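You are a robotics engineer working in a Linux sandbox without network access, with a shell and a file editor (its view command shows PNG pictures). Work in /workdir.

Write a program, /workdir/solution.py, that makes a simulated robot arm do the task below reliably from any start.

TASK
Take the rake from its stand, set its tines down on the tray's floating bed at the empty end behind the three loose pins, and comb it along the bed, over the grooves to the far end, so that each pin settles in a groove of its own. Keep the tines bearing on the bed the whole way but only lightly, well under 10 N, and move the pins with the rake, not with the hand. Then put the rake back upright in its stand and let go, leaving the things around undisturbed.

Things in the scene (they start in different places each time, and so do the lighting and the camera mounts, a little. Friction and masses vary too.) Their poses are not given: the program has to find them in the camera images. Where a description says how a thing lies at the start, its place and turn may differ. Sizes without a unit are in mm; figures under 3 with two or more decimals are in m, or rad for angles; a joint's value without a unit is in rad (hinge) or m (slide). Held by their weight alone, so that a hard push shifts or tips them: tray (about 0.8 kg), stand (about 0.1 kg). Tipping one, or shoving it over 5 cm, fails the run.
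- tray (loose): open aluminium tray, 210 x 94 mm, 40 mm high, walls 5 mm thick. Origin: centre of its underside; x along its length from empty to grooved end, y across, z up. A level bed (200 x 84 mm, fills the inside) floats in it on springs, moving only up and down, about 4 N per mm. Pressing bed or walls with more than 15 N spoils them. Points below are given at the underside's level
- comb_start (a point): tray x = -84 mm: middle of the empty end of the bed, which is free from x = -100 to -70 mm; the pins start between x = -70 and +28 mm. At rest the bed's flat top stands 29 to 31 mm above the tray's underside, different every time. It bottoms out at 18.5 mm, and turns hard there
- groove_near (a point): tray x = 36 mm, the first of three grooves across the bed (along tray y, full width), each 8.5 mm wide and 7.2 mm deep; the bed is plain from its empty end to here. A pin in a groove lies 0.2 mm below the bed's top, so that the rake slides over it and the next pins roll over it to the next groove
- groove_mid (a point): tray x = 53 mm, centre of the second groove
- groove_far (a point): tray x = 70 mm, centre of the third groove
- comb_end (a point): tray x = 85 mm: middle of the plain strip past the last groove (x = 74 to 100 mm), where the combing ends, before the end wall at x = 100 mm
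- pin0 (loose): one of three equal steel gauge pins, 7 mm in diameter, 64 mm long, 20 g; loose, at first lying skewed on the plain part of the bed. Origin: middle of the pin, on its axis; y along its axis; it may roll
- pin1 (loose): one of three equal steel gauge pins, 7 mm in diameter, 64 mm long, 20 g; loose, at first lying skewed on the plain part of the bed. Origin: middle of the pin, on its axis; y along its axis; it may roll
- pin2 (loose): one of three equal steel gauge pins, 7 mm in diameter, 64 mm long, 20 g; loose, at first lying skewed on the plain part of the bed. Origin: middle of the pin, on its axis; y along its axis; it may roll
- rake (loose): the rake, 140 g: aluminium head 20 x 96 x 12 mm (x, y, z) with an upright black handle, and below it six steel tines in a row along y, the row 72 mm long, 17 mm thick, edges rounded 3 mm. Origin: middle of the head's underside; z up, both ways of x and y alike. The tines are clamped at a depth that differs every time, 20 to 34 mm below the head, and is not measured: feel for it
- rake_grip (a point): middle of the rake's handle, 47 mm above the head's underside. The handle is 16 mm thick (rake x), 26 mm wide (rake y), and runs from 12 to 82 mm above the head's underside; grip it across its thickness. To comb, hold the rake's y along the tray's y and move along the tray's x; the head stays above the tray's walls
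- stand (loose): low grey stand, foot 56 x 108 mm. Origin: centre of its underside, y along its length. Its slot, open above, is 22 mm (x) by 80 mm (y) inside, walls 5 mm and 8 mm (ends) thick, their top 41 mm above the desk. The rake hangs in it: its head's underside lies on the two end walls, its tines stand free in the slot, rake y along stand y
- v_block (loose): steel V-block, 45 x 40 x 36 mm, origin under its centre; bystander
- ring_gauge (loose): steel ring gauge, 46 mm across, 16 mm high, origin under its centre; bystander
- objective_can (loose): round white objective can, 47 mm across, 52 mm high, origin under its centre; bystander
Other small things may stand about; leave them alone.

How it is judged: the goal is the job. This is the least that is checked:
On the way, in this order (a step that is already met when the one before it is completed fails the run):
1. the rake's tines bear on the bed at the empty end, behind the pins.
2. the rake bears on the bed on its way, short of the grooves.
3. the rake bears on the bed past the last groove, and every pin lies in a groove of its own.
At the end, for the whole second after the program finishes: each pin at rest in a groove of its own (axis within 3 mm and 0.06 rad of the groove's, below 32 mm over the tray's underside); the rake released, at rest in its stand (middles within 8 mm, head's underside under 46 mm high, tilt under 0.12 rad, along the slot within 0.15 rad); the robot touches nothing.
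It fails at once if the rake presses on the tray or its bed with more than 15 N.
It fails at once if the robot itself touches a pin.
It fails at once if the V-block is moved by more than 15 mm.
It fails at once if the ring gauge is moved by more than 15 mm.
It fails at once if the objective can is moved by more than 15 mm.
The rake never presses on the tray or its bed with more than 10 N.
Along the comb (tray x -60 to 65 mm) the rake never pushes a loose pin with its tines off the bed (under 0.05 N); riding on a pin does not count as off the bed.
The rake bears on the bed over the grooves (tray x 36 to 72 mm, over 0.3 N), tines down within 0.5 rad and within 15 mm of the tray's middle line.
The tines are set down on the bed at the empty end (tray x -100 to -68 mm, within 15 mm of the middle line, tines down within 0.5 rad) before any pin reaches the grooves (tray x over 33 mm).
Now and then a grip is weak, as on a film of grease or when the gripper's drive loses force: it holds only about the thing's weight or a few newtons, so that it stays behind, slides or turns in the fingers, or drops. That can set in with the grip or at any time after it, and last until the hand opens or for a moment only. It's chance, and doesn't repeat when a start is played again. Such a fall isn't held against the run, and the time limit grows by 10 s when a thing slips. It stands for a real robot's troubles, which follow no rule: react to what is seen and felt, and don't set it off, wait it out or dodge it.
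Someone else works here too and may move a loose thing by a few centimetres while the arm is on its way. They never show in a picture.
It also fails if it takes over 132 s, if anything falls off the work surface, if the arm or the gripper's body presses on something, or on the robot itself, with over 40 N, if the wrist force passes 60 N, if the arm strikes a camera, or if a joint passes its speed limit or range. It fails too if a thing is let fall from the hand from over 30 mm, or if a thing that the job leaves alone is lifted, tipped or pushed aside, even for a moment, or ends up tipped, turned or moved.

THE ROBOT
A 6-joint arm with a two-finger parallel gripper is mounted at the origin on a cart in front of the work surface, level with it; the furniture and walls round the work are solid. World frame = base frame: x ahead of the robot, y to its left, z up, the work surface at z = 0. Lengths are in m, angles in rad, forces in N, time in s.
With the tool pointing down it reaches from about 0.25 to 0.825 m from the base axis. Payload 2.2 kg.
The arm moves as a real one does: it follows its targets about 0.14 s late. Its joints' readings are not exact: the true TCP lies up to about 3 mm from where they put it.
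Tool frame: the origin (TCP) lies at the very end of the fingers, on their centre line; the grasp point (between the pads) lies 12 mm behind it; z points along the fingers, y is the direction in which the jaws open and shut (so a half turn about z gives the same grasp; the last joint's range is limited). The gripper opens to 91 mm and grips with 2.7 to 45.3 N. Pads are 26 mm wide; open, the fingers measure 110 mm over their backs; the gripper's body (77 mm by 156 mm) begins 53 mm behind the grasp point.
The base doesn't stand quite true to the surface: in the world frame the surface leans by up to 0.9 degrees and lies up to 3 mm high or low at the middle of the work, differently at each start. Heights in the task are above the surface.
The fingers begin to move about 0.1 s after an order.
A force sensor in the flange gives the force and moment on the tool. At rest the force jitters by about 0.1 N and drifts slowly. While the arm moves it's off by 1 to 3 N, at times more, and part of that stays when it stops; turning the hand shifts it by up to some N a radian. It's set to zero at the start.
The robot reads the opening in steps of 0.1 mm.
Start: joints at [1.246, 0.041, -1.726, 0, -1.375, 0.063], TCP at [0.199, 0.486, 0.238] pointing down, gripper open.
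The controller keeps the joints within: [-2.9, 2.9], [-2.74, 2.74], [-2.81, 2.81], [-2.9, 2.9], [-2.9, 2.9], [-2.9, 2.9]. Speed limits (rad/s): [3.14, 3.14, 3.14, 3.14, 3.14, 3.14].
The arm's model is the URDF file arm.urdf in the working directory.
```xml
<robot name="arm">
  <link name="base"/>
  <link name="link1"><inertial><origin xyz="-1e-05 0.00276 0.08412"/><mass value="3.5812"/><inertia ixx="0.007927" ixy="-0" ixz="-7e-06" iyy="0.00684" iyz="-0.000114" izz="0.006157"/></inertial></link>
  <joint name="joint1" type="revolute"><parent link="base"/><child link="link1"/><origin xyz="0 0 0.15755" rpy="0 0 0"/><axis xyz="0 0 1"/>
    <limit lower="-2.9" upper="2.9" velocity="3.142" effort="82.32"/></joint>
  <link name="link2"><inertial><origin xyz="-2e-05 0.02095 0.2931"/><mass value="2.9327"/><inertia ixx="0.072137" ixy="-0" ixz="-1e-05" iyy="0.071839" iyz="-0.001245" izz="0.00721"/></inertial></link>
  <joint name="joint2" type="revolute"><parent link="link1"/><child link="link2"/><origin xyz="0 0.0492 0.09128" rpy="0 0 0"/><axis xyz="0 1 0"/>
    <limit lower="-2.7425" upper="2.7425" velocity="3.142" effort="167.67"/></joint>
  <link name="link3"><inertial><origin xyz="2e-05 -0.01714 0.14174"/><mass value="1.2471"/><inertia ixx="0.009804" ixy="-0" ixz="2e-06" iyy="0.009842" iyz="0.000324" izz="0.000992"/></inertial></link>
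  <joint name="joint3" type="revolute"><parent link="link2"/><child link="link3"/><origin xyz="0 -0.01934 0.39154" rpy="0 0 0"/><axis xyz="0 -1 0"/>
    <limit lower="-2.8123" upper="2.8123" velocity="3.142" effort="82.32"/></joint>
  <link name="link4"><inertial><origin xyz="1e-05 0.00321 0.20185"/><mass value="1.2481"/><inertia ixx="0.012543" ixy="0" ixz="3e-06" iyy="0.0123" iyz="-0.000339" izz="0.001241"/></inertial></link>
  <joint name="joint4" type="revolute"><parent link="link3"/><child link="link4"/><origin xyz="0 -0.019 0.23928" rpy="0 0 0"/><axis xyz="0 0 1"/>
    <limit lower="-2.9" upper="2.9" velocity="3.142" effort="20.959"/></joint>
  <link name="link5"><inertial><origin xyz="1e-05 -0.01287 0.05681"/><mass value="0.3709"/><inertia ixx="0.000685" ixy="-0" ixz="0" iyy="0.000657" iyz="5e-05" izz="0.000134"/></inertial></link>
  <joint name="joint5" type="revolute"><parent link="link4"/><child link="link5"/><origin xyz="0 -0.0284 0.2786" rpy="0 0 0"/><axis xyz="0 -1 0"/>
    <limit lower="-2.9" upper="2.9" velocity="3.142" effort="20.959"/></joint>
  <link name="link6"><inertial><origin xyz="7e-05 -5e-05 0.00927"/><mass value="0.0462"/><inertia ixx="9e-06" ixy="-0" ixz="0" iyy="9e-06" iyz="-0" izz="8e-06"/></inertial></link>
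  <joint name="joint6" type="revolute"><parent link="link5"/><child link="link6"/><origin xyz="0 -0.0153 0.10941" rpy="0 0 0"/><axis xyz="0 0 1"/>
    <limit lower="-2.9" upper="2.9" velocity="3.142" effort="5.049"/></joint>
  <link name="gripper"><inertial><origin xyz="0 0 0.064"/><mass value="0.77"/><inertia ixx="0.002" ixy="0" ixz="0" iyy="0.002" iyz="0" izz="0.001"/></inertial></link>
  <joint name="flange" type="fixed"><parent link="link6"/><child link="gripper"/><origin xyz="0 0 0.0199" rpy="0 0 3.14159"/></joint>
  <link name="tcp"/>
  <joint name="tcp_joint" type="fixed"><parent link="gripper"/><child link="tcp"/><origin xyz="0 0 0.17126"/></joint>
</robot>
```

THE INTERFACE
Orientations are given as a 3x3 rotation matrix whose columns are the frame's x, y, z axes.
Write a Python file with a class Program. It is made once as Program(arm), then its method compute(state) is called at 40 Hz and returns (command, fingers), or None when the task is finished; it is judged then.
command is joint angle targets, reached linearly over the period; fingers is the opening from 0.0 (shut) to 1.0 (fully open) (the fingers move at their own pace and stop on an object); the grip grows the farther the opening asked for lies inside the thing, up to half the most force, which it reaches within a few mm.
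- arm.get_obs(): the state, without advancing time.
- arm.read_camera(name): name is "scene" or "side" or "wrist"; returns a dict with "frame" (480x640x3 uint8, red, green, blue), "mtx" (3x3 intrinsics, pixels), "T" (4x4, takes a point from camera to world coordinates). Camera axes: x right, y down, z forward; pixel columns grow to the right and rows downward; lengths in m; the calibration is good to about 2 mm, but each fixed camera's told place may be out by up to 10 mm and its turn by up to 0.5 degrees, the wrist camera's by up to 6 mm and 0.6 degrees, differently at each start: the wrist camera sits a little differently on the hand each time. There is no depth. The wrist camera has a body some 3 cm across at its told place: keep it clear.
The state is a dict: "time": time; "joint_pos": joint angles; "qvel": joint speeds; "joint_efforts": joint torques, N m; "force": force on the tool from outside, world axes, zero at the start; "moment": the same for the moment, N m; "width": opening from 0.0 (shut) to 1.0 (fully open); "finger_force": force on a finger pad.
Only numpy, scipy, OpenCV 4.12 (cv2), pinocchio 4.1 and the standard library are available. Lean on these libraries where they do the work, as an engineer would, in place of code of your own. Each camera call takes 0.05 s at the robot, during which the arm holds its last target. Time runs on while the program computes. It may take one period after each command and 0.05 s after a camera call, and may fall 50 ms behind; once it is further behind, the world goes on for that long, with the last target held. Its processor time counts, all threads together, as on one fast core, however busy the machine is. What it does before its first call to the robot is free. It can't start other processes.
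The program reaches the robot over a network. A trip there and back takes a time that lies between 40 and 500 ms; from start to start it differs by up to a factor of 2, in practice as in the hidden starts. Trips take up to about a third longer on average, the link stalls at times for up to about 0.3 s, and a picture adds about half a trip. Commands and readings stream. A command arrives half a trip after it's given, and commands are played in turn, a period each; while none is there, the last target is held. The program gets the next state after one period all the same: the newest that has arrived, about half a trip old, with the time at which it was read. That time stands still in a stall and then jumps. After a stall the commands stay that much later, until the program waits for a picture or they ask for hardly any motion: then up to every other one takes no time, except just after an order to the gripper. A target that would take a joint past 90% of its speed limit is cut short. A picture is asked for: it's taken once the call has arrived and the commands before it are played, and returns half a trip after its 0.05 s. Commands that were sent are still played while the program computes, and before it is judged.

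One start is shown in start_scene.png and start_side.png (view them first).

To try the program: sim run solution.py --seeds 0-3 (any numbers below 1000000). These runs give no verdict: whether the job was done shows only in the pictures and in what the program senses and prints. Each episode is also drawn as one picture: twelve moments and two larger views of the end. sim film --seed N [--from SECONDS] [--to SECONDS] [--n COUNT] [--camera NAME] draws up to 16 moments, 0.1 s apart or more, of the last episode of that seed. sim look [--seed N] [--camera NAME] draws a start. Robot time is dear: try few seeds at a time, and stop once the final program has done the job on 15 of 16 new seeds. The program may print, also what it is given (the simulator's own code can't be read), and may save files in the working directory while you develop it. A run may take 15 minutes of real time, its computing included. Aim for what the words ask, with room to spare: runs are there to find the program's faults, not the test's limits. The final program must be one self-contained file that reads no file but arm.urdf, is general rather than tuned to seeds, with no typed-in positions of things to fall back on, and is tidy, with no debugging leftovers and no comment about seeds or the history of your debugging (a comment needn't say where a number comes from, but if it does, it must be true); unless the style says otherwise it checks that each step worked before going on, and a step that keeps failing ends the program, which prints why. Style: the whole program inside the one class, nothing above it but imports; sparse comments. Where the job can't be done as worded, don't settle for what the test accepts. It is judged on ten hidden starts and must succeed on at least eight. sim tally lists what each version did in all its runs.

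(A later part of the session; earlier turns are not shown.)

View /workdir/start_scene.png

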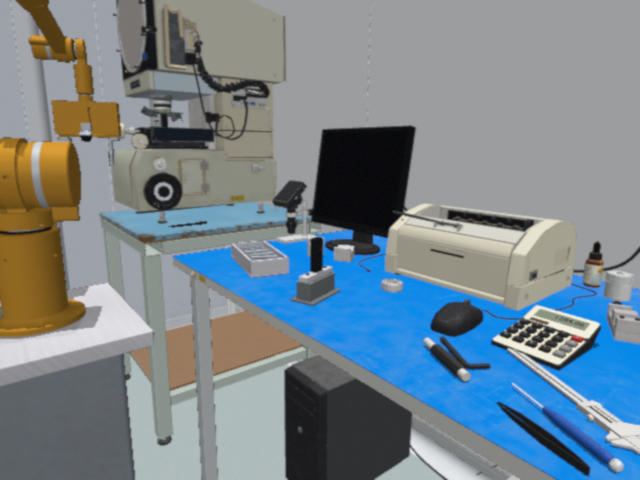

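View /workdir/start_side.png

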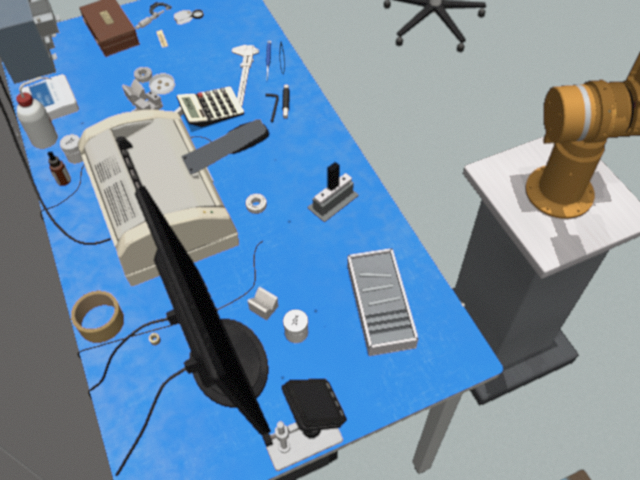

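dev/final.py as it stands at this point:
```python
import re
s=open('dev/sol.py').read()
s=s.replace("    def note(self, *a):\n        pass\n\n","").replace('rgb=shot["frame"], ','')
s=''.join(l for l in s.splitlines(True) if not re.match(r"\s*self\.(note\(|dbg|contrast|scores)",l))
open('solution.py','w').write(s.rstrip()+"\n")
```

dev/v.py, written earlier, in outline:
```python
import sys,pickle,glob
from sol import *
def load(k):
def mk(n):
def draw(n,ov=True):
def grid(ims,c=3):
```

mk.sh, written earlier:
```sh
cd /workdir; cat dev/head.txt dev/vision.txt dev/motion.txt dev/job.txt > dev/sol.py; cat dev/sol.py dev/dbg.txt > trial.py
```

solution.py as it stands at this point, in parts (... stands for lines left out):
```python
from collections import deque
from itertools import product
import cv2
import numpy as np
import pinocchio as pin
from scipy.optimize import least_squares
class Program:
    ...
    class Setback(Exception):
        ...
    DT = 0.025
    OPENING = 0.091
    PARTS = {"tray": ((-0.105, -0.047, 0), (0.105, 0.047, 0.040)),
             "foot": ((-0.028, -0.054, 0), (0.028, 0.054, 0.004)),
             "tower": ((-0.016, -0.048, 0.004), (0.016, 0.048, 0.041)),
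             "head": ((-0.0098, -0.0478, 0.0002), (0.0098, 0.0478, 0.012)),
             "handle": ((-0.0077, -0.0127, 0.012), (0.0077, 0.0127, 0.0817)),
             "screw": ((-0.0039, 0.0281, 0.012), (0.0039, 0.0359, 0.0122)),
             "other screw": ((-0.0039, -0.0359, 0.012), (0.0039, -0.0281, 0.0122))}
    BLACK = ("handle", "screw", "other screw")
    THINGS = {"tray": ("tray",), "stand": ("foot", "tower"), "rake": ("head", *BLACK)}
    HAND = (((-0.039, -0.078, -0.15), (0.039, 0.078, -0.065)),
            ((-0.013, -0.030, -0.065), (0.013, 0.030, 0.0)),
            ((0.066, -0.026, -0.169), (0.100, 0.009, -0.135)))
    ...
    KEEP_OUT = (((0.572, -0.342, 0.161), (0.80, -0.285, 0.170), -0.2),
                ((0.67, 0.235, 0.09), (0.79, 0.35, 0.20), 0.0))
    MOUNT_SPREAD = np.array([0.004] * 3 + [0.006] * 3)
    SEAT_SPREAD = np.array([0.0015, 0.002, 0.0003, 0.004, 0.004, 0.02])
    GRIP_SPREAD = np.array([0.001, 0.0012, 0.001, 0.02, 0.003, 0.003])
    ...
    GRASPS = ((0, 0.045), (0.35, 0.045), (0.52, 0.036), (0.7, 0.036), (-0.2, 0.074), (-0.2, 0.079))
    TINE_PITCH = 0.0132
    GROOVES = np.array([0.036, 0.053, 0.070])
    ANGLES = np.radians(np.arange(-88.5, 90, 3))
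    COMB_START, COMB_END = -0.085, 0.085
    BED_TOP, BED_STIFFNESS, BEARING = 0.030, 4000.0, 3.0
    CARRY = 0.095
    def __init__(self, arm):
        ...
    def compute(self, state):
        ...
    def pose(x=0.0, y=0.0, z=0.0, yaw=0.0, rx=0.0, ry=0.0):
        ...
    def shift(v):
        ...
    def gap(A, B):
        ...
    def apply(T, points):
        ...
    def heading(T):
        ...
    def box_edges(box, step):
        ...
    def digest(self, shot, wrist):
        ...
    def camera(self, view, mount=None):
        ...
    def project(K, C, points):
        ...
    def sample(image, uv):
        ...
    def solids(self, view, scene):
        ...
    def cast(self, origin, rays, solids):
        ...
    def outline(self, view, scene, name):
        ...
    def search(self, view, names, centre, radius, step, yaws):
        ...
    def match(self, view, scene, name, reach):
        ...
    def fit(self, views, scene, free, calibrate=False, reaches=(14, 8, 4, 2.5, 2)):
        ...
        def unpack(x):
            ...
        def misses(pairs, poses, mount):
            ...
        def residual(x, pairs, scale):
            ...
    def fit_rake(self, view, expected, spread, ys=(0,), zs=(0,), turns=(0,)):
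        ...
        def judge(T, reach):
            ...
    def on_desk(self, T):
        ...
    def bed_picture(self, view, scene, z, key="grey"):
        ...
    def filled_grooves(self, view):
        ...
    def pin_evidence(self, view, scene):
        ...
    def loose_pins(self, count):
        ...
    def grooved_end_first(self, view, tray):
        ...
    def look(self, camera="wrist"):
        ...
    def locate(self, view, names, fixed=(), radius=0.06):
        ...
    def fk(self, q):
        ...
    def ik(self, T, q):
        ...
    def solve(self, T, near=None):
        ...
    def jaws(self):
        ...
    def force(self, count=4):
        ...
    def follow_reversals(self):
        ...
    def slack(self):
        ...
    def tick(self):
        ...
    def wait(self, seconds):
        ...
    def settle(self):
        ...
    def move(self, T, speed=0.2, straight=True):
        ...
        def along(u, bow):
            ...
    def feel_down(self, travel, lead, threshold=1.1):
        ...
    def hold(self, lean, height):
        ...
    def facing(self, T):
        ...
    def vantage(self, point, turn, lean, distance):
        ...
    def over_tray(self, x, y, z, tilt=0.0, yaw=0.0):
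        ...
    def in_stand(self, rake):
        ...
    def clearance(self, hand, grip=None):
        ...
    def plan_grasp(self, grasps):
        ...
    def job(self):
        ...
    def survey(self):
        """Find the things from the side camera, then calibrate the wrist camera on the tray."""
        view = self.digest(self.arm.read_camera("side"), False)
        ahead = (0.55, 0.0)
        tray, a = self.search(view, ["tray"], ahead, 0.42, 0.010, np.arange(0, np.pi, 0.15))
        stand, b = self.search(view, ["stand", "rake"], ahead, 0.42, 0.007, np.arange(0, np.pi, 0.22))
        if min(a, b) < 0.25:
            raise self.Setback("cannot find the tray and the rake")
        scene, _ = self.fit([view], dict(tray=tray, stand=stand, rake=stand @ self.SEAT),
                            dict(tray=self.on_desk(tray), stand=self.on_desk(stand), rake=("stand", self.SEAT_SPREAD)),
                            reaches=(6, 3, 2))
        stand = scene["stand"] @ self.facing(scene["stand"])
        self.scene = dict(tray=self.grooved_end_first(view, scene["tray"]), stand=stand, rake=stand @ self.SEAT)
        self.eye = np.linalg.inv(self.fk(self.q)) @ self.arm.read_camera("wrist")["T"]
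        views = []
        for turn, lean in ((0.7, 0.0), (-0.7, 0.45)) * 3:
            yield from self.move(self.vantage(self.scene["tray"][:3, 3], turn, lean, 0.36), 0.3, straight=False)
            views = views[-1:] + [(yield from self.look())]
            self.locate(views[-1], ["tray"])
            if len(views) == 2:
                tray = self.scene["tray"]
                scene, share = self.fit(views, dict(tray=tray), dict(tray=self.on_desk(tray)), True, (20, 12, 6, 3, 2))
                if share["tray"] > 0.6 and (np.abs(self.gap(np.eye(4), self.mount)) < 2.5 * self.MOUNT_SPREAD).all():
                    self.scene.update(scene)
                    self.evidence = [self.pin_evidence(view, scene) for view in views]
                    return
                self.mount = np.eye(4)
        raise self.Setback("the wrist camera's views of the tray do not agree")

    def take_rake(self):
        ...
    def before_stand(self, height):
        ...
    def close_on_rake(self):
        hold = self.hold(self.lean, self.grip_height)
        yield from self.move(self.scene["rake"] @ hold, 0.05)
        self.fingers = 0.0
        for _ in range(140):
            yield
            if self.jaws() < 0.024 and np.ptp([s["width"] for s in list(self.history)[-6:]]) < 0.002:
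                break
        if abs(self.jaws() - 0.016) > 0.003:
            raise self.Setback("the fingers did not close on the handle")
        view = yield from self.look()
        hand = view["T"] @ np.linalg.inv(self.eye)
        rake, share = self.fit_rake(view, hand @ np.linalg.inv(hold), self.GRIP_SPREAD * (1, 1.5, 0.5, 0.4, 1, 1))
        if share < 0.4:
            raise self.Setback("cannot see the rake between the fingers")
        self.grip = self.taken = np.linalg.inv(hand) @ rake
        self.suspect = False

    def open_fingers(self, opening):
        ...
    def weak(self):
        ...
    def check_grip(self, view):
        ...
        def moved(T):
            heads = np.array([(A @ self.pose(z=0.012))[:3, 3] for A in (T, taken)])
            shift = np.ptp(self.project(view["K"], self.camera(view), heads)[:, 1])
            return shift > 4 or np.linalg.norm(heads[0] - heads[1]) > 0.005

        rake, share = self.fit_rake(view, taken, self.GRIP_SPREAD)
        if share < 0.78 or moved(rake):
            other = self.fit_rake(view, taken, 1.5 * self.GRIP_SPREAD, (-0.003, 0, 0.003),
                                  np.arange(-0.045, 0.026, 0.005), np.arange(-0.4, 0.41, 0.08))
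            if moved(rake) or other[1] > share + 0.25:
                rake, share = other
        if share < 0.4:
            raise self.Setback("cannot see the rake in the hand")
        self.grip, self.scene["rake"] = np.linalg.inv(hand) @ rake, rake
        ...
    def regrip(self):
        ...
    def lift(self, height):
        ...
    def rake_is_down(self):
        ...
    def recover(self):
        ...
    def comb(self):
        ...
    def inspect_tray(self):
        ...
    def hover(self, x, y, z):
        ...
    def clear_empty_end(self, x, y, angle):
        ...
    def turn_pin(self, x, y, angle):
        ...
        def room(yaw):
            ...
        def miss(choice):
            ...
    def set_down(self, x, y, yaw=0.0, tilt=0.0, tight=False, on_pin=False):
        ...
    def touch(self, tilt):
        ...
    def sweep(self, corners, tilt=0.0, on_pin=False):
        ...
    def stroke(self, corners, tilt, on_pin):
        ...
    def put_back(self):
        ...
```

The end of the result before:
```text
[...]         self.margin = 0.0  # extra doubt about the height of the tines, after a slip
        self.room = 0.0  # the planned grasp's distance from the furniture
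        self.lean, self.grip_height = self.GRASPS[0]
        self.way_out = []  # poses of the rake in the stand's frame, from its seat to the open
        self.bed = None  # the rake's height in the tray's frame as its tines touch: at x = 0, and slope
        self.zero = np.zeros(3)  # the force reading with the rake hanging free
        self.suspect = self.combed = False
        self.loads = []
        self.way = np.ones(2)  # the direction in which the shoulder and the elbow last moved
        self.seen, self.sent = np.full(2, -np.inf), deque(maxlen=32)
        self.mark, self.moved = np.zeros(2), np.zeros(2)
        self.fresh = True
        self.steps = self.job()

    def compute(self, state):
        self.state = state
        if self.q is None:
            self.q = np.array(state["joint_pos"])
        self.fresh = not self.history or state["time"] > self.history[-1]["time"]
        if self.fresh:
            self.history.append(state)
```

```bash
cd /workdir && sed -n 592p solution.py; python - <<'E'
j=open('dev/job.txt').read()
j=j.replace('''        if share < 0.4:
            raise self.Setback("cannot see the rake between the fingers")
        self.grip = self.taken = np.linalg.inv(hand) @ rake
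''','''        self.grip = self.taken = np.linalg.inv(hand) @ rake if share > 0.4 else np.linalg.inv(hold)
''')
j=j.replace('''                scene, share = self.fit(views, dict(tray=tray), dict(tray=self.on_desk(tray)), True, (20, 12, 6, 3, 2))''','''                scene, share = self.fit(views, dict(tray=tray), dict(tray=self.on_desk(tray)), True, (20, 12, 6, 3, 2))''')
j=j.replace('''                            dict(tray=self.on_desk(tray), stand=self.on_desk(stand), rake=("stand", self.SEAT_SPREAD)),''','''                            dict(tray=self.on_desk(tray), stand=self.on_desk(stand), rake=("stand", self.SEAT_SPREAD)),''')
open('dev/job.txt','w').write(j)
E
awk 'length>120{print FILENAME": "$0}' solution.py
```

```text
        print(f"done: three grooves filled, bearing {min(self.loads):.1f} to {max(self.loads):.1f} N, rake in its stand")
solution.py:         print(f"done: three grooves filled, bearing {min(self.loads):.1f} to {max(self.loads):.1f} N, rake in its stand")
```

```bash
cd /workdir && sed -i 's/done: three grooves filled, bearing/done: grooves filled, bearing/' dev/job.txt && sh dev/mk.sh && python dev/final.py && sim run solution.py --seeds 200-203
```

```text
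seed 200: ran (65.42 s, 2.92 s of it while the program computed)
  peaks (forces smoothed over 0.04 s; joint_speed as a share of its limit): {'wrist_N': 7.44, 'joint_speed': 0.59}
  printed:
    done: grooves filled, bearing 1.4 to 4.8 N, rake in its stand
seed 201: stopped at 132.01 s: out of time (132.01 s, 3.77 s of it while the program computed)
  peaks (forces smoothed over 0.04 s; joint_speed as a share of its limit): {'wrist_N': 6.66, 'joint_speed': 0.6}
  printed:
    39.3 s: the tines came down on a pin or a wall
    56.1 s: the tines came down on a pin or a wall
    96.6 s: the rake does not get along the bed
seed 202: ran (59.29 s, 2.92 s of it while the program computed)
  peaks (forces smoothed over 0.04 s; joint_speed as a share of its limit): {'wrist_N': 6.71, 'joint_speed': 0.59}
  printed:
    done: grooves filled, bearing 1.2 to 5.0 N, rake in its stand
seed 203: ran (56.13 s, 2.83 s of it while the program computed)
  peaks (forces smoothed over 0.04 s; joint_speed as a share of its limit): {'wrist_N': 8.14, 'joint_speed': 0.59}
  printed:
    done: grooves filled, bearing 1.1 to 4.7 N, rake in its stand
seed 200 drawn, picture: /workdir/pics/film_41_200.png
seed 201 drawn, picture: /workdir/pics/film_41_201.png
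seed 202 drawn, picture: /workdir/pics/film_41_202.png
seed 203 drawn, picture: /workdir/pics/film_41_203.png
4 run
```

View /workdir/pics/film_41_201.png

```bash
cd /workdir && sed 's/>129/>62/' trial.py > short.py && sim run short.py --seeds 201 | grep -v drawn; cat dev/w.py; python dev/w.py -1
```

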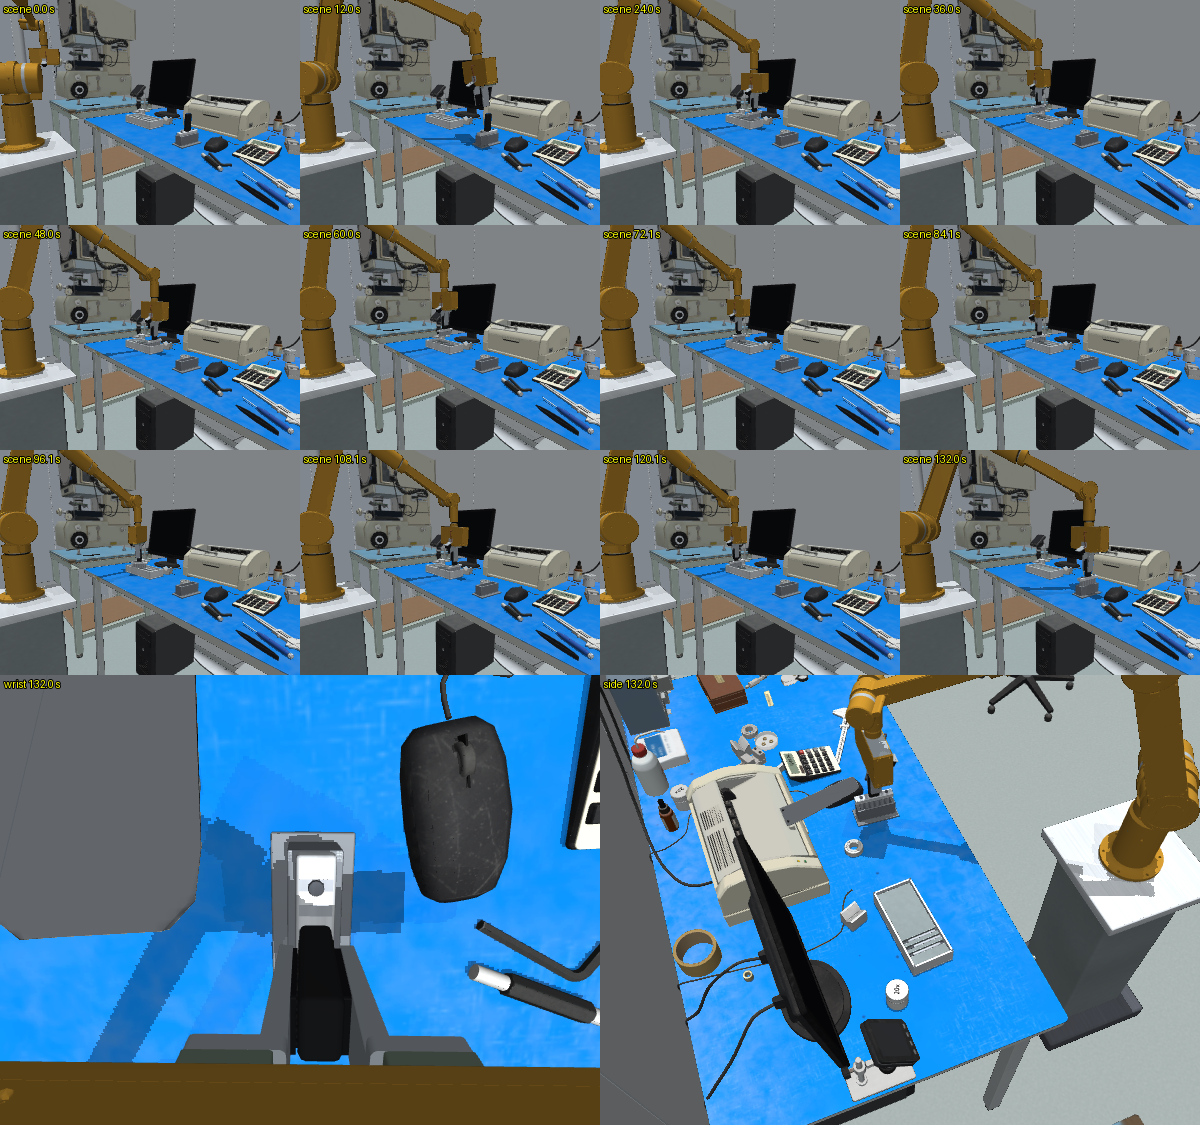

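```text
seed 201: ran (63.68 s, 3.02 s of it while the program computed)
  peaks (forces smoothed over 0.04 s; joint_speed as a share of its limit): {'wrist_N': 6.7, 'joint_speed': 0.6}
  printed:
    10.3 stand moved 9 mm
    20.2 pins (([0, 0, 0]), ([-0.604, -0.545, -0.636]), ([1.347, 1.329, 1.119]), [[-53.0, 0.0, -89.0], [45.0, 7.0, -2.0], [-21.0, 3.0, -89.0]]) 
    39.3 s: the tines came down on a pin or a wall
    42.1 pins (([0, 0, 0]), ([-0.602, -0.554, -0.639]), ([1.357, 1.337]), [[-52.0, 1.0, -89.0], [46.0, 8.0, -2.0]]) 
    56.0 s: the tines came down on a pin or a wall
    58.9 pins (([0, 0, 0]), ([-0.591, -0.554, -0.633]), ([1.435, 1.353]), [[-52.0, 1.0, -89.0], [46.0, 8.0, -2.0]]) 
    DEBUG CUT
    dev/d/r1799223293672.pk combed False minshare {'grip': 0.93, 'locate': 0.96, 'calib': 1.0} lean 0 0.045 1 room 8.0 bed [0.0525765 0.       ] Fz 1.2..3.0 Fxy 0.7
1 run
from v import *
ims=[]
for k in range(int(sys.argv[1]),0):
    N,L=load(k);a=[cv2.resize((255*(draw(n,False)[130:400,120:540]/255.)**.55).astype('u1'),None,fx=1.1,fy=1.1) for n in N if n['tag']=='pins'][:4];ims+=a+[np.zeros((297,462,3),'u1')]*(4-len(a))
cv2.imwrite('/tmp/a.png',grid(ims,4));curves(L,'/tmp/b.png',*map(float,sys.argv[2:]))
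```

```bash
cd /workdir && python dev/w.py -1 20 60; python - <<'E'
import sys;sys.path.insert(0,'/workdir/dev')
import os;os.chdir('/workdir')
from v import *
N,L=load(-1)
G=[n for n in N if n['tag']=='grip'];print([(round(n['t'],1),n['info'][1].round(4)) for n in G])
ims=[cv2.resize((255*(draw(n)[130:400,200:460]/255.)**.6).astype('u1'),None,fx=2,fy=2) for n in G[1:9]];cv2.imwrite('/tmp/a.png',grid(ims,4))
p=Program(None)
for t in (26,39.2,55.9):
    n=[n for n in N if n['t']<t and n['tag']=='locate'][-1];l=[l for l in L if l['time']<t][-1]
    print(t,p.gap(n['scene']['tray'],p.fk(l['joint_pos'])@n['grip']),l['force'],l['moment'])
for l in L:
    if 37<l['time']<39.6 and int(l['time']*40)%6==0: print(round(l['time'],2),l['force'].round(2),l['moment'].round(3))
E
```

View /tmp/a.png

View /tmp/b.png

```text
[(17.4, array([-0.0001,  0.0015, -0.0008,  0.0188,  0.0005, -0.0011])), (20.2, array([-0.0001,  0.0014, -0.0009,  0.0153,  0.0005, -0.0008])), (21.9, array([-0.0002,  0.0015, -0.0007,  0.0188,  0.0006, -0.0003])), (33.2, array([-0.0002,  0.0006, -0.    ,  0.0133,  0.0006, -0.0007])), (34.8, array([-0.0001,  0.0015, -0.0008,  0.0176,  0.0003, -0.0007])), (39.5, array([ 0.0001,  0.0013, -0.0004,  0.0189,  0.0005, -0.0017])), (40.8, array([ 0.0001,  0.0002,  0.    ,  0.0055,  0.0006, -0.0012])), (42.1, array([-0.0001,  0.0015, -0.0009,  0.0166,  0.0006, -0.0009])), (43.9, array([-0.0001,  0.0003, -0.0003,  0.0072,  0.0006, -0.0003])), (49.7, array([-0.0002,  0.0013, -0.0004,  0.0189,  0.0008, -0.0009])), (51.4, array([-0.0001,  0.0015, -0.0008,  0.0185,  0.0006, -0.0011])), (56.2, array([ 0.0001,  0.0012, -0.0005,  0.0178,  0.0005, -0.0013])), (57.5, array([-0.    ,  0.0006, -0.0003,  0.0107,  0.0006, -0.0008])), (58.9, array([-0.0001,  0.0014, -0.0009,  0.0158,  0.0005, -0.0008])), (60.6, array([-0.0002,  0.0002, -0.0002,  0.0075,  0.0006, -0.0004]))]
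26 [-0.0851 -0.0003  0.0651 -0.0006  0.0002  0.0003] [ 1.6392 -0.6614 -1.0824] [ 0.0021  0.0621 -0.0291]
39.2 [ 0.0447 -0.0047  0.0609 -0.0009  0.     -0.0262] [ 1.9855 -0.2834 -0.0474] [ 0.0164  0.0204 -0.0344]
55.9 [ 0.0457 -0.0048  0.0611 -0.001   0.     -0.0262] [ 1.6546 -0.6964 -0.2295] [ 0.0109  0.0628 -0.017 ]
37.07 [ 2.11 -0.49 -0.62] [ 0.005  0.054 -0.019]
37.22 [ 1.78 -0.37 -0.81] [ 0.01   0.063 -0.031]
37.35 [ 2.05 -0.47 -1.03] [ 0.014  0.058 -0.025]
37.65 [ 1.96 -0.59 -0.94] [ 0.022  0.067 -0.028]
37.8 [ 1.8  -0.81 -0.85] [ 0.017  0.06  -0.027]
37.97 [ 2.05 -0.62 -0.68] [ 0.009  0.058 -0.031]
38.12 [ 1.68 -0.64 -0.8 ] [ 0.007  0.077 -0.034]
38.26 [ 2.1  -0.74 -0.64] [ 0.005  0.073 -0.02 ]
38.42 [ 2.06 -0.52 -1.06] [ 0.002  0.075 -0.024]
38.55 [ 1.92 -0.17 -1.31] [-0.008  0.068 -0.02 ]
38.7 [ 1.89 -0.54 -0.81] [-0.005  0.103 -0.013]
38.7 [ 1.89 -0.54 -0.81] [-0.005  0.103 -0.013]
38.72 [ 1.81 -0.14 -0.84] [-0.003  0.084 -0.035]
38.87 [ 1.7  -0.38 -1.47] [-0.007  0.066 -0.03 ]
39.02 [ 1.97 -0.57 -0.82] [ 0.006  0.065 -0.019]
39.15 [ 1.85 -0.72 -1.23] [-0.    0.08 -0.02]
39.3 [ 2.27 -0.54  1.13] [ 0.033 -0.121 -0.035]
39.45 [ 1.61 -0.44  1.8 ] [ 0.018  0.07  -0.023]
```

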